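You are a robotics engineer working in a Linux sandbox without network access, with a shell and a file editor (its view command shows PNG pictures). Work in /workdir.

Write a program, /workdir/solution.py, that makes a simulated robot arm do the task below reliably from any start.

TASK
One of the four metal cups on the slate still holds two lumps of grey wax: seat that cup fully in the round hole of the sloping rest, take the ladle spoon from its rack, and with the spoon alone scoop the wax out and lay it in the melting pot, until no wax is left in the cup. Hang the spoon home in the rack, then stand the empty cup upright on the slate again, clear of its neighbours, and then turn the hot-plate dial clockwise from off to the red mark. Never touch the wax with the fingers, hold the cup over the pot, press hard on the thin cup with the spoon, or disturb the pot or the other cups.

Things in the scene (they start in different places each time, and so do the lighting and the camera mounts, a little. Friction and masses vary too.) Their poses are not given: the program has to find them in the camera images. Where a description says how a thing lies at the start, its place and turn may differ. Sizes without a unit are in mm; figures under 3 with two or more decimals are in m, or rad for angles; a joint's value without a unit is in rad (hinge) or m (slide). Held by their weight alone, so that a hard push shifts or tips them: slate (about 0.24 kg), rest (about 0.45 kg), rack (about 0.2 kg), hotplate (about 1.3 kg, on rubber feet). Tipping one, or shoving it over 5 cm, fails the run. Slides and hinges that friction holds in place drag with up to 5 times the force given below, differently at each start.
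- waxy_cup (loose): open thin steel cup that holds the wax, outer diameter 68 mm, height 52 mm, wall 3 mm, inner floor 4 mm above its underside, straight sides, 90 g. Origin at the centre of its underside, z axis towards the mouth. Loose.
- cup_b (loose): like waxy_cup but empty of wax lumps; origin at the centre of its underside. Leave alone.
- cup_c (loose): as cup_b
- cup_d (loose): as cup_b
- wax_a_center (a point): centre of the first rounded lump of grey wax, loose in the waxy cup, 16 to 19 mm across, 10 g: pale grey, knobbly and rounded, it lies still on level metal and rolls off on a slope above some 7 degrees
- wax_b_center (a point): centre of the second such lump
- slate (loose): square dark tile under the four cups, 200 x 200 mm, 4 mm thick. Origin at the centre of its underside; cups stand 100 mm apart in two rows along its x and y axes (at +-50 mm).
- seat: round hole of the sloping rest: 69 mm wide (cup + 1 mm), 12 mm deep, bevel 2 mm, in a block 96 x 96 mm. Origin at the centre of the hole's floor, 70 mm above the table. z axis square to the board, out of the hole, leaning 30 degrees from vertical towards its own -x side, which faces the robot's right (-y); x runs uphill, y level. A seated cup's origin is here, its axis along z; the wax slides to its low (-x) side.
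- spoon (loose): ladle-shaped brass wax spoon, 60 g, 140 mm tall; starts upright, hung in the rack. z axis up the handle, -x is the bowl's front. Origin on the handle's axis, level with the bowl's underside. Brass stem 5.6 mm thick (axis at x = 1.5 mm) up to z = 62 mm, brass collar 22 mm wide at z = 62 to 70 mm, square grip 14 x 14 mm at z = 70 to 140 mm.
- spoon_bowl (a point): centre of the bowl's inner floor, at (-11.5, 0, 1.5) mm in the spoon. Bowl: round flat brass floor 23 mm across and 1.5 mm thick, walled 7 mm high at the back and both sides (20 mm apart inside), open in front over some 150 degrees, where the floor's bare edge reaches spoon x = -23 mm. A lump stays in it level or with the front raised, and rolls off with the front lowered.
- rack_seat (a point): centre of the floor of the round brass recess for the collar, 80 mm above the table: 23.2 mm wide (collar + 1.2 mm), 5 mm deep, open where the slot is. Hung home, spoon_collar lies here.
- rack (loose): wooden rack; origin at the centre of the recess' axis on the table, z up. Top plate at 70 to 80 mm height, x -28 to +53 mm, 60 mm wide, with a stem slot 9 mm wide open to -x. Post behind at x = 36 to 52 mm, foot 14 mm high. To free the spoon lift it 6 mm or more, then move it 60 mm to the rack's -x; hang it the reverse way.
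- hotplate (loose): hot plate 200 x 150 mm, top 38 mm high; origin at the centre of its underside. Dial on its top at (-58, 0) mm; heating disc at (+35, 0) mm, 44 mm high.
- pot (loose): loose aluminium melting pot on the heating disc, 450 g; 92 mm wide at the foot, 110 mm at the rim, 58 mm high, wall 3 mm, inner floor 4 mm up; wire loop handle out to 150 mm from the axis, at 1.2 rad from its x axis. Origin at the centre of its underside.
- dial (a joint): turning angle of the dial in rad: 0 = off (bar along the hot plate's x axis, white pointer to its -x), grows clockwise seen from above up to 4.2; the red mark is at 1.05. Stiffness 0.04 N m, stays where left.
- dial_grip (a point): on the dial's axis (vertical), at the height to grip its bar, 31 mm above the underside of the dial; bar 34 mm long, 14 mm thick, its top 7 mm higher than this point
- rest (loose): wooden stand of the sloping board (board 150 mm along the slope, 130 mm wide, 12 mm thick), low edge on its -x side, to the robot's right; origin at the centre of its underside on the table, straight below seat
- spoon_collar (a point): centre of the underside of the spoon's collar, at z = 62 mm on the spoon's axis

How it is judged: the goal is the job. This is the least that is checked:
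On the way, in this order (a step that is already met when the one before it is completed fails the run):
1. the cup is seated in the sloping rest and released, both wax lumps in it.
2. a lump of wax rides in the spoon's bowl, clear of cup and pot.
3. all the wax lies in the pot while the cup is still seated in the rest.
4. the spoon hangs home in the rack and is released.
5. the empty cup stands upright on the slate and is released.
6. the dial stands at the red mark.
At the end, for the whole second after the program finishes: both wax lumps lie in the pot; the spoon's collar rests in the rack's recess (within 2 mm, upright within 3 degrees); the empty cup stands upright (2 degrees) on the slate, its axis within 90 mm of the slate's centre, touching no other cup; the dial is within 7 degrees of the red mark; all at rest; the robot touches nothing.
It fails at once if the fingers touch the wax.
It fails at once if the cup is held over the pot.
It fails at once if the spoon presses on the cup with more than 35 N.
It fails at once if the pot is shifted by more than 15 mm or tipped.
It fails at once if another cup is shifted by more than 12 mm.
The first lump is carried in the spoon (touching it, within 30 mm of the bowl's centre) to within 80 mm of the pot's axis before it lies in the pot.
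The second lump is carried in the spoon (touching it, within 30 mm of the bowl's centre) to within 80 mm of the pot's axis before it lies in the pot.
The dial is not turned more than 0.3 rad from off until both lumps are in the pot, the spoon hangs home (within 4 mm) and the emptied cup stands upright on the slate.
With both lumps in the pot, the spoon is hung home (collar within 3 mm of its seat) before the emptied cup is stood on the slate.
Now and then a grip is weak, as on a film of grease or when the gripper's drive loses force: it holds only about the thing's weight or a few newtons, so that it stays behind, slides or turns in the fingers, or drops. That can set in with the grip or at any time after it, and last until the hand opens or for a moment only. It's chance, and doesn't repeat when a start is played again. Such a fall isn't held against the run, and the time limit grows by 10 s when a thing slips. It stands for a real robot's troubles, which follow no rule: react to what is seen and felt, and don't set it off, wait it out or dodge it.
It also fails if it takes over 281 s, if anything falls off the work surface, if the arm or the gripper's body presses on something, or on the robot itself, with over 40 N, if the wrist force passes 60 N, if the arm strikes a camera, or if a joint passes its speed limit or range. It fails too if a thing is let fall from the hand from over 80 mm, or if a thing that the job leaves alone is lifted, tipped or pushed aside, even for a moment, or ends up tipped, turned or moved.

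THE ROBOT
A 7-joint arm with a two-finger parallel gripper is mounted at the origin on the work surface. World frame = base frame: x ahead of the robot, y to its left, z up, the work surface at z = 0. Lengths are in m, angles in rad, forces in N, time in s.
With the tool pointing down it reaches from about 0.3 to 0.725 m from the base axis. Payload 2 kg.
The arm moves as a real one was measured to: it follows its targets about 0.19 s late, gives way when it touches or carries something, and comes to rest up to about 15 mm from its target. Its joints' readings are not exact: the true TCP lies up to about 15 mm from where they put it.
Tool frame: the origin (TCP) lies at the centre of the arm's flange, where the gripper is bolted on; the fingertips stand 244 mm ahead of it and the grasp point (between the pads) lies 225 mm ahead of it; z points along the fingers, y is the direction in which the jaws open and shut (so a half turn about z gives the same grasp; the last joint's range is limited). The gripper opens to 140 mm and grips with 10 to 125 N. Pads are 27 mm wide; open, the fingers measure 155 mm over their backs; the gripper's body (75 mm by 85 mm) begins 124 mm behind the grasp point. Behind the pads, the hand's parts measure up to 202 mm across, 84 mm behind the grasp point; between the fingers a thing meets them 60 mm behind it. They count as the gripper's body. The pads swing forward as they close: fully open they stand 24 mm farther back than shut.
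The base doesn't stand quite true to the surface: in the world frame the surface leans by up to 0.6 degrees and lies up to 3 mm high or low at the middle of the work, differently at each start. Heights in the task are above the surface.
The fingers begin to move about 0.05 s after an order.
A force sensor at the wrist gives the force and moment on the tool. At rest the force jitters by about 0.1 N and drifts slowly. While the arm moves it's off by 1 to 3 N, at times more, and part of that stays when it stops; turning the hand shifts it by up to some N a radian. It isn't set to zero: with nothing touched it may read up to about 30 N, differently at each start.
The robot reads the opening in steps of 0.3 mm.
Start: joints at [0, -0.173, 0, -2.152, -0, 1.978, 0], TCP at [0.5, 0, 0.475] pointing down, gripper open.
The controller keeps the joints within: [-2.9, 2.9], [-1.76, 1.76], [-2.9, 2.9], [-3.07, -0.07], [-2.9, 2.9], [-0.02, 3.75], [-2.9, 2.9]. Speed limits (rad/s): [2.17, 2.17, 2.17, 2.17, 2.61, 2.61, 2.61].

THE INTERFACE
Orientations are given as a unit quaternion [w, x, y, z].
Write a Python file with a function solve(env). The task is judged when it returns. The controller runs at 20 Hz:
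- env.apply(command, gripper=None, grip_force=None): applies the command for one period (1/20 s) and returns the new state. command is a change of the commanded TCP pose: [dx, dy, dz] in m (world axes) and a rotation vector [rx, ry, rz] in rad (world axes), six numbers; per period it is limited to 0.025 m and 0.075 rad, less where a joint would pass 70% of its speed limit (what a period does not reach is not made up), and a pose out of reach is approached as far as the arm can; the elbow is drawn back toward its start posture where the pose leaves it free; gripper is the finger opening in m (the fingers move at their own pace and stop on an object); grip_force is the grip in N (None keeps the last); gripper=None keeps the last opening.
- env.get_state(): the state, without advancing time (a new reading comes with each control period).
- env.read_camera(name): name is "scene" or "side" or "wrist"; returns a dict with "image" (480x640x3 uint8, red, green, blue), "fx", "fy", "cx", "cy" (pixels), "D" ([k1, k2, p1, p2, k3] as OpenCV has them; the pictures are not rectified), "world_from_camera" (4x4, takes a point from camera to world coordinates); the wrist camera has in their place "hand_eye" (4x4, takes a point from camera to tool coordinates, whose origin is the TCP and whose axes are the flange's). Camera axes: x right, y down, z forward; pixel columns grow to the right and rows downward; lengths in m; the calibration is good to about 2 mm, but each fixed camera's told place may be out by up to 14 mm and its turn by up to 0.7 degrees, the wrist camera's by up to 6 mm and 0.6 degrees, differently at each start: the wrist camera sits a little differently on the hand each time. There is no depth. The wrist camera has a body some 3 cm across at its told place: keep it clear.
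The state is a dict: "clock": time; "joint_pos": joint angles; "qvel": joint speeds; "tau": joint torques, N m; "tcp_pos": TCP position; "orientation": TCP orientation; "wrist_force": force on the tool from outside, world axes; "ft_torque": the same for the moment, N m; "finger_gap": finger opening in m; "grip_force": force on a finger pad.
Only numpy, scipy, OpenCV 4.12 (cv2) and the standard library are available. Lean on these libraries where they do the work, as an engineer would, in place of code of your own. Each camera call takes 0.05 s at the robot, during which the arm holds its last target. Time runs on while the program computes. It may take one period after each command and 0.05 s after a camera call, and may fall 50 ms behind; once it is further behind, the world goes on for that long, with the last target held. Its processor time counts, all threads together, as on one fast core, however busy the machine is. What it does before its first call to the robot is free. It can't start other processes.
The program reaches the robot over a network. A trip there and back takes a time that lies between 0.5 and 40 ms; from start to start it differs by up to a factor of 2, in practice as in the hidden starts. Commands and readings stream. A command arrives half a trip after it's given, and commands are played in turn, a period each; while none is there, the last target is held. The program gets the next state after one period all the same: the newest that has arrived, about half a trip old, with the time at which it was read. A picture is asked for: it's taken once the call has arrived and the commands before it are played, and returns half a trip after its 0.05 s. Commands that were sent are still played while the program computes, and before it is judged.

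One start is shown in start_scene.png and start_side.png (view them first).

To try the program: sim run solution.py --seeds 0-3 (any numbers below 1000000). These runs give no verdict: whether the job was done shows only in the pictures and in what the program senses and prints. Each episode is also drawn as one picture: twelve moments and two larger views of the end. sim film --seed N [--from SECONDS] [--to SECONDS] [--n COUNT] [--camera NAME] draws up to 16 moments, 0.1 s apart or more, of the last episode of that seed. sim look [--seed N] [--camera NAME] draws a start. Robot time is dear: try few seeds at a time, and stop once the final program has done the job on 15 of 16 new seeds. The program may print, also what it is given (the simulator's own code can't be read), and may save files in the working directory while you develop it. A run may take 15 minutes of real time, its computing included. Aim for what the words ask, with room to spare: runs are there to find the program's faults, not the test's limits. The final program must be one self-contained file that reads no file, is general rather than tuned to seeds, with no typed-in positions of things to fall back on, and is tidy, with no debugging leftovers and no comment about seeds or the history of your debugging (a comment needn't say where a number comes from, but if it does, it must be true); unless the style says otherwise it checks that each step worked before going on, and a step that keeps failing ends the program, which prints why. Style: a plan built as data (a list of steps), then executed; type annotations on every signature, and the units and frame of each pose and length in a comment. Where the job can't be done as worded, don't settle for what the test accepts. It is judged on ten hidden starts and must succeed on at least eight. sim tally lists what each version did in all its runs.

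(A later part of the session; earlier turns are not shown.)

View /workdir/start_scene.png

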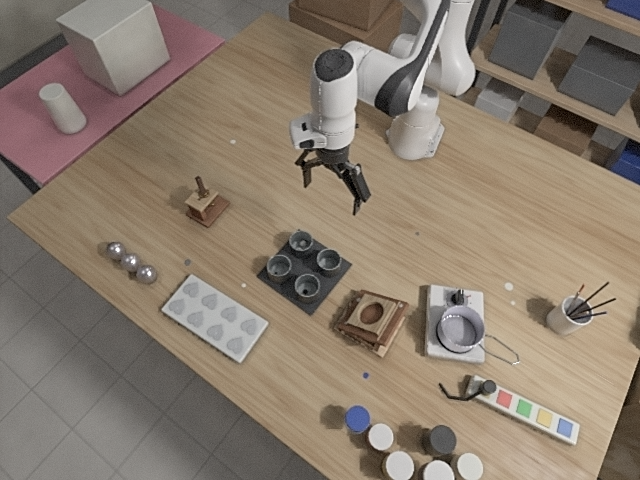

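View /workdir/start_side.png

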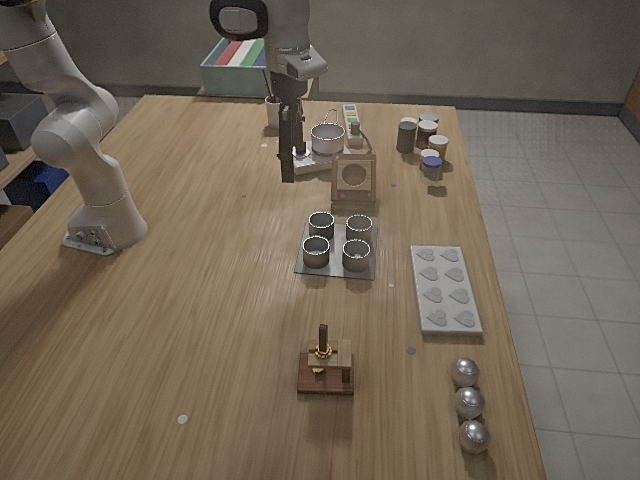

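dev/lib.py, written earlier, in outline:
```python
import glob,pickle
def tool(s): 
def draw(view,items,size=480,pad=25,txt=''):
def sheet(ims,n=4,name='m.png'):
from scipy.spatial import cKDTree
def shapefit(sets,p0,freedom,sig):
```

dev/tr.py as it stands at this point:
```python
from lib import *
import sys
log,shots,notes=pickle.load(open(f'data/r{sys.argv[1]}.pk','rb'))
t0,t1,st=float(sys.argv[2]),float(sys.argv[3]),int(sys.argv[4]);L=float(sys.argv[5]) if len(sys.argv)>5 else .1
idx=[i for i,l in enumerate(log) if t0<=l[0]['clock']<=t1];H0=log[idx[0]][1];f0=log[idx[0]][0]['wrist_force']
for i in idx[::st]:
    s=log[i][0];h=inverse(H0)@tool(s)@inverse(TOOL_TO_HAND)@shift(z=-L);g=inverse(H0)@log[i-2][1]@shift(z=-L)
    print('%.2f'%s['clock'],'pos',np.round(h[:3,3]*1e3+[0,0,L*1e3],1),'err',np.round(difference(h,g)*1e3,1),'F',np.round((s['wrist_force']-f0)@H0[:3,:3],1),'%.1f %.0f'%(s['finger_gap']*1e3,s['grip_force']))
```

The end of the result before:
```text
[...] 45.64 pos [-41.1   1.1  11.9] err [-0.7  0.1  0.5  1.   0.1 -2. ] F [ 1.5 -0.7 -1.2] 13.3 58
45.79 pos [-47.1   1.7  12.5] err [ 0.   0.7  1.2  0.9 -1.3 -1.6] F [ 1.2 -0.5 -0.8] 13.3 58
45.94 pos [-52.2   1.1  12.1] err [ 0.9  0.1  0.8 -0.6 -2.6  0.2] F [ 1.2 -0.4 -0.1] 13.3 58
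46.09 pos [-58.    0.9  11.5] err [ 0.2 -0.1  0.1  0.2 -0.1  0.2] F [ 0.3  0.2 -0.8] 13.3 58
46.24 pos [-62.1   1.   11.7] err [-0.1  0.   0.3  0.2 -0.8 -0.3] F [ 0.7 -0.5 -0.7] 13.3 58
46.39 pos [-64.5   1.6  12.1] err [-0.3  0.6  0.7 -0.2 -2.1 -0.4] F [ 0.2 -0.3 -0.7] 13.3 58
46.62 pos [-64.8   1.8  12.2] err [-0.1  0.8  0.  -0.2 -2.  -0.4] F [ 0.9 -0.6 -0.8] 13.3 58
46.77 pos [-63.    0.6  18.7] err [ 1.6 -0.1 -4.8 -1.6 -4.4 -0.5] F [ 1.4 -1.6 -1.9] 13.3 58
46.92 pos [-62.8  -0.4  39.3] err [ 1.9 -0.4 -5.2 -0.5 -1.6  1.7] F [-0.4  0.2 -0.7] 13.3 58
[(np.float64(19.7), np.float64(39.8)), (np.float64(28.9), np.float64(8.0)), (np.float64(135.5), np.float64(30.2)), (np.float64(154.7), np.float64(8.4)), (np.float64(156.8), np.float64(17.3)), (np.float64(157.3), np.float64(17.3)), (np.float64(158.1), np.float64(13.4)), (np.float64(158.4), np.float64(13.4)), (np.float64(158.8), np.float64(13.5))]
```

```bash
cd /workdir; python3 dev/tr.py 1 19.3 20.1 1 0; echo; python3 dev/tr.py 1 153.5 160 4 0; cat > dev/prof.py <<'E'
from lib import *
import sys
log,shots,notes=pickle.load(open(f'data/r{sys.argv[1]}.pk','rb'));ims=[]
for n,i,cam,e,b,p,sh,t in notes:
    if n!='cup': continue
    v=View(shots[i][2],cam);v.channels[...,2]=shots[i][2]['image'][...,1]/np.median(shots[i][2]['image'][...,1])
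    A,R=np.meshgrid(np.linspace(0,2*np.pi,460),np.arange(26,40,.125))
    s=v.sample(v.project(transform(p,np.stack([R*np.cos(A),R*np.sin(A),0*R+52],-1)*MM)))
    im=np.hstack([s[...,2]*200,s[...,3]*200+40]).clip(0,255).astype('u1');im=cv2.merge([im]*3);im[[40,64],::6]=(0,0,255);cv2.putText(im,t,(0,14),0,.5,(0,255,0));ims.append(im)
sheet(ims,2)
E
python3 dev/prof.py 1
```

View /workdir/m.png

```text
19.32 pos [ 0.4  0.  -0.5] err [ 0.4  0.  -0.5 -0.1 -0.7 -0.8] F [0. 0. 0.] 92.0 0
19.38 pos [ 0.3  0.1 -0.5] err [ 0.3  0.1 -0.5 -0.1 -0.7 -1. ] F [-0.  -0.1 -0. ] 92.0 0
19.43 pos [ 0.2  0.1 -0.5] err [ 0.2  0.1 -0.5 -0.1 -0.7 -1.1] F [ 0.1 -0.2  0.1] 92.0 0
19.48 pos [ 0.3  0.1 -0.5] err [ 0.3  0.1 -0.5 -0.1 -0.8 -1. ] F [ 0.2 -0.2 -0.1] 92.0 0
19.52 pos [ 0.4 -0.  -0.5] err [ 0.4 -0.  -0.5 -0.2 -0.8 -0.8] F [-0.2 -0.1 -0.2] 92.0 0
19.57 pos [ 0.6 -0.2 -0.5] err [ 0.6 -0.2 -0.5 -0.3 -0.8 -0.5] F [ 0.3 -0.3 -0.2] 89.7 0
19.62 pos [ 0.7 -0.3 -0.4] err [ 0.7 -0.3 -0.4 -0.4 -0.8 -0.2] F [ 0.1 -0.  -0.1] 78.1 0
19.68 pos [ 0.8 -0.3 -0.4] err [ 0.8 -0.3 -0.4 -0.4 -0.8 -0. ] F [ 4.3  8.2 38.4] 66.0 29
19.73 pos [ 0.1 -1.7  2. ] err [ 0.1 -1.7  2.  -3.8  0.7 -0. ] F [0.4 0.  0. ] 64.8 63
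19.77 pos [-0.  -2.1  2.7] err [-0.  -2.1  2.7 -4.9  1.2 -0. ] F [ 0.3  0.2 -0.9] 64.8 63
19.82 pos [ 0.1 -1.8  2.5] err [ 0.1 -1.8  2.5 -4.   0.8  0. ] F [-0.1 -0.8 -1. ] 64.8 63
19.88 pos [ 0.6 -0.8  2. ] err [ 0.6 -0.8  2.  -1.  -0.7  0. ] F [ 0.4 -0.3 -1.4] 64.8 63
20.01 pos [1.3 0.6 0.7] err [ 1.3  0.6  0.7  3.4 -2.8  0.1] F [ 0.6  0.2 -1.2] 64.8 63
20.06 pos [1.4 0.8 0.6] err [ 1.4  0.8  0.6  3.7 -2.9  0.1] F [ 0.8  0.6 -1. ] 64.8 63

153.51 pos [ 0.9 -0.5  0.3] err [ 0.9 -0.5  0.3  0.4 -1.3 -0.9] F [0. 0. 0.] 49.9 0
153.71 pos [ 0.9 -0.6  0.3] err [ 0.9 -0.6  0.3 -0.9 -1.9 -0.5] F [ 0.1  0.3 -0.1] 49.9 0
153.91 pos [0.5 0.1 0.2] err [ 0.5  0.1  0.2 -0.  -1.3 -1.1] F [0.5 0.6 0.2] 49.9 0
154.11 pos [ 1.4 -1.4  0.2] err [ 1.4 -1.4  0.2 -0.7 -1.6 -2.3] F [0.4 0.2 0.3] 49.9 0
154.31 pos [0.2 0.3 0.1] err [ 0.2  0.3  0.1  0.6 -0.6 -1.1] F [-0.2  0.5 -0.1] 49.9 0
154.51 pos [ 1.  -1.   0.1] err [ 1.  -1.   0.1 -0.5 -1.1 -1.6] F [0.4 0.1 0.2] 47.7 0
154.71 pos [ 1.4 -1.   0.4] err [ 1.4 -1.   0.4  1.7 -0.2  0.3] F [0.9 1.7 0.8] 11.4 62
154.91 pos [ 1.4 -0.9  0.5] err [ 1.4 -0.9  0.5  0.9 -0.6  0.8] F [ 1.5  0.8 -0.4] 11.4 61
155.11 pos [ 1.5 -1.   0.4] err [ 0.  -0.1 -0.  -0.4 -0.2  9. ] F [0.6 1.4 0.4] 11.4 61
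155.31 pos [ 1.5 -1.1  0.4] err [ 0.1 -0.2 -0.  -0.4 -0.2 14.9] F [-0.3  0.7  1.5] 11.4 62
155.51 pos [ 1.7 -1.3  0.4] err [ 0.2 -0.4 -0.  -0.1  0.  13.3] F [-2.2 -0.6  3.4] 11.4 62
155.71 pos [ 1.7 -1.7  0.5] err [ 0.2 -0.7 -0.  -0.7  0.2 11.8] F [-3.4 -2.2  3.7] 11.4 62
155.91 pos [ 1.6 -2.1  0.5] err [ 0.1 -1.1  0.  -1.5  0.7  9.1] F [-4.8 -2.3  4.5] 11.4 62
156.11 pos [ 1.4 -2.5  0.5] err [-0.  -1.6  0.  -1.2  1.2  6.2] F [-5.4 -3.2  5.6] 11.4 62
156.31 pos [ 1.2 -2.9  0.5] err [-0.2 -1.9  0.  -2.1  1.8  5.1] F [-6.7 -3.5  7.4] 11.4 62
156.51 pos [ 1.  -3.3  0.5] err [-0.4 -2.3  0.  -1.6  2.9  3.4] F [-7.9 -6.5  7.9] 11.4 62
156.71 pos [ 0.7 -3.6  0.5] err [-0.7 -2.6 -0.  -2.8  3.5  2.4] F [-8.2 -6.9  8.4] 11.4 62
156.91 pos [ 0.4 -3.9  0.5] err [-1.  -2.9 -0.  -2.5  5.  -0. ] F [-8.6 -7.  10.1] 11.4 62
157.11 pos [ 0.2 -4.   0.4] err [-1.3 -3.1 -0.  -3.5  5.3 -2.1] F [-10.   -7.   10.2] 11.4 62
157.31 pos [ 0.  -4.1  0.5] err [-1.4 -3.2 -0.  -3.7  5.9 -4.7] F [-9.8 -7.5 10.1] 11.4 62
157.51 pos [-0.  -4.   0.5] err [-1.5 -3.  -0.  -3.7  5.8 -7.2] F [-7.2 -5.8  7.5] 11.4 62
157.71 pos [-0.  -4.   0.5] err [-1.5 -3.  -0.  -3.7  5.8 -6. ] F [-7.2 -5.8  7.3] 11.4 62
157.91 pos [-0.  -4.   0.5] err [-1.5 -3.  -0.  -3.7  5.8 -5.7] F [-7.1 -5.7  7.4] 11.4 62
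158.11 pos [-0.  -4.   0.5] err [-1.5 -3.  -0.  -3.7  5.8 -4.8] F [-7.3 -5.9  7.6] 11.4 62
158.31 pos [-0.1 -4.   0.5] err [-1.5 -3.  -0.  -3.7  5.9 -4.8] F [-7. -6.  7.] 11.4 62
158.51 pos [-0.1 -4.   0.5] err [-1.5 -3.1 -0.  -3.7  5.9 -4.2] F [-7.  -6.1  7.4] 11.4 62
158.71 pos [-0.  -4.   0.5] err [-1.5 -3.1 -0.  -3.7  5.8 -4.1] F [-7.1 -6.2  7.6] 11.4 62
158.91 pos [-0.  -4.   0.5] err [-1.5 -3.  -0.  -3.7  5.8 -4.1] F [-7.1 -6.   7.1] 11.4 62
159.11 pos [ 0.6 -3.4 -0.3] err [ 0.6  0.5 -0.7  0.8 -1.3  0.4] F [-2.1  0.2 -0.5] 39.8 0
159.31 pos [ 0.6 -3.5 -0.3] err [ 0.6  0.5 -0.7  0.8 -1.3  0.4] F [-1.7 -0.1 -0.1] 40.1 0
159.51 pos [ 1.1 -3.1  1.4] err [ 1.1  0.9 -2.7  1.5 -2.4  0.4] F [-2.   0.3 -1. ] 40.1 0
159.71 pos [ 1.2 -2.9 14.6] err [ 1.1  1.1 -2.8  0.2  0.9  0.4] F [-2.   0.4  0.2] 40.1 0
159.91 pos [ 0.5 -3.1 34.3] err [ 0.3  0.8 -0.7  1.1  1.1 -0. ] F [-2.1 -0.3  0.8] 40.1 0
```

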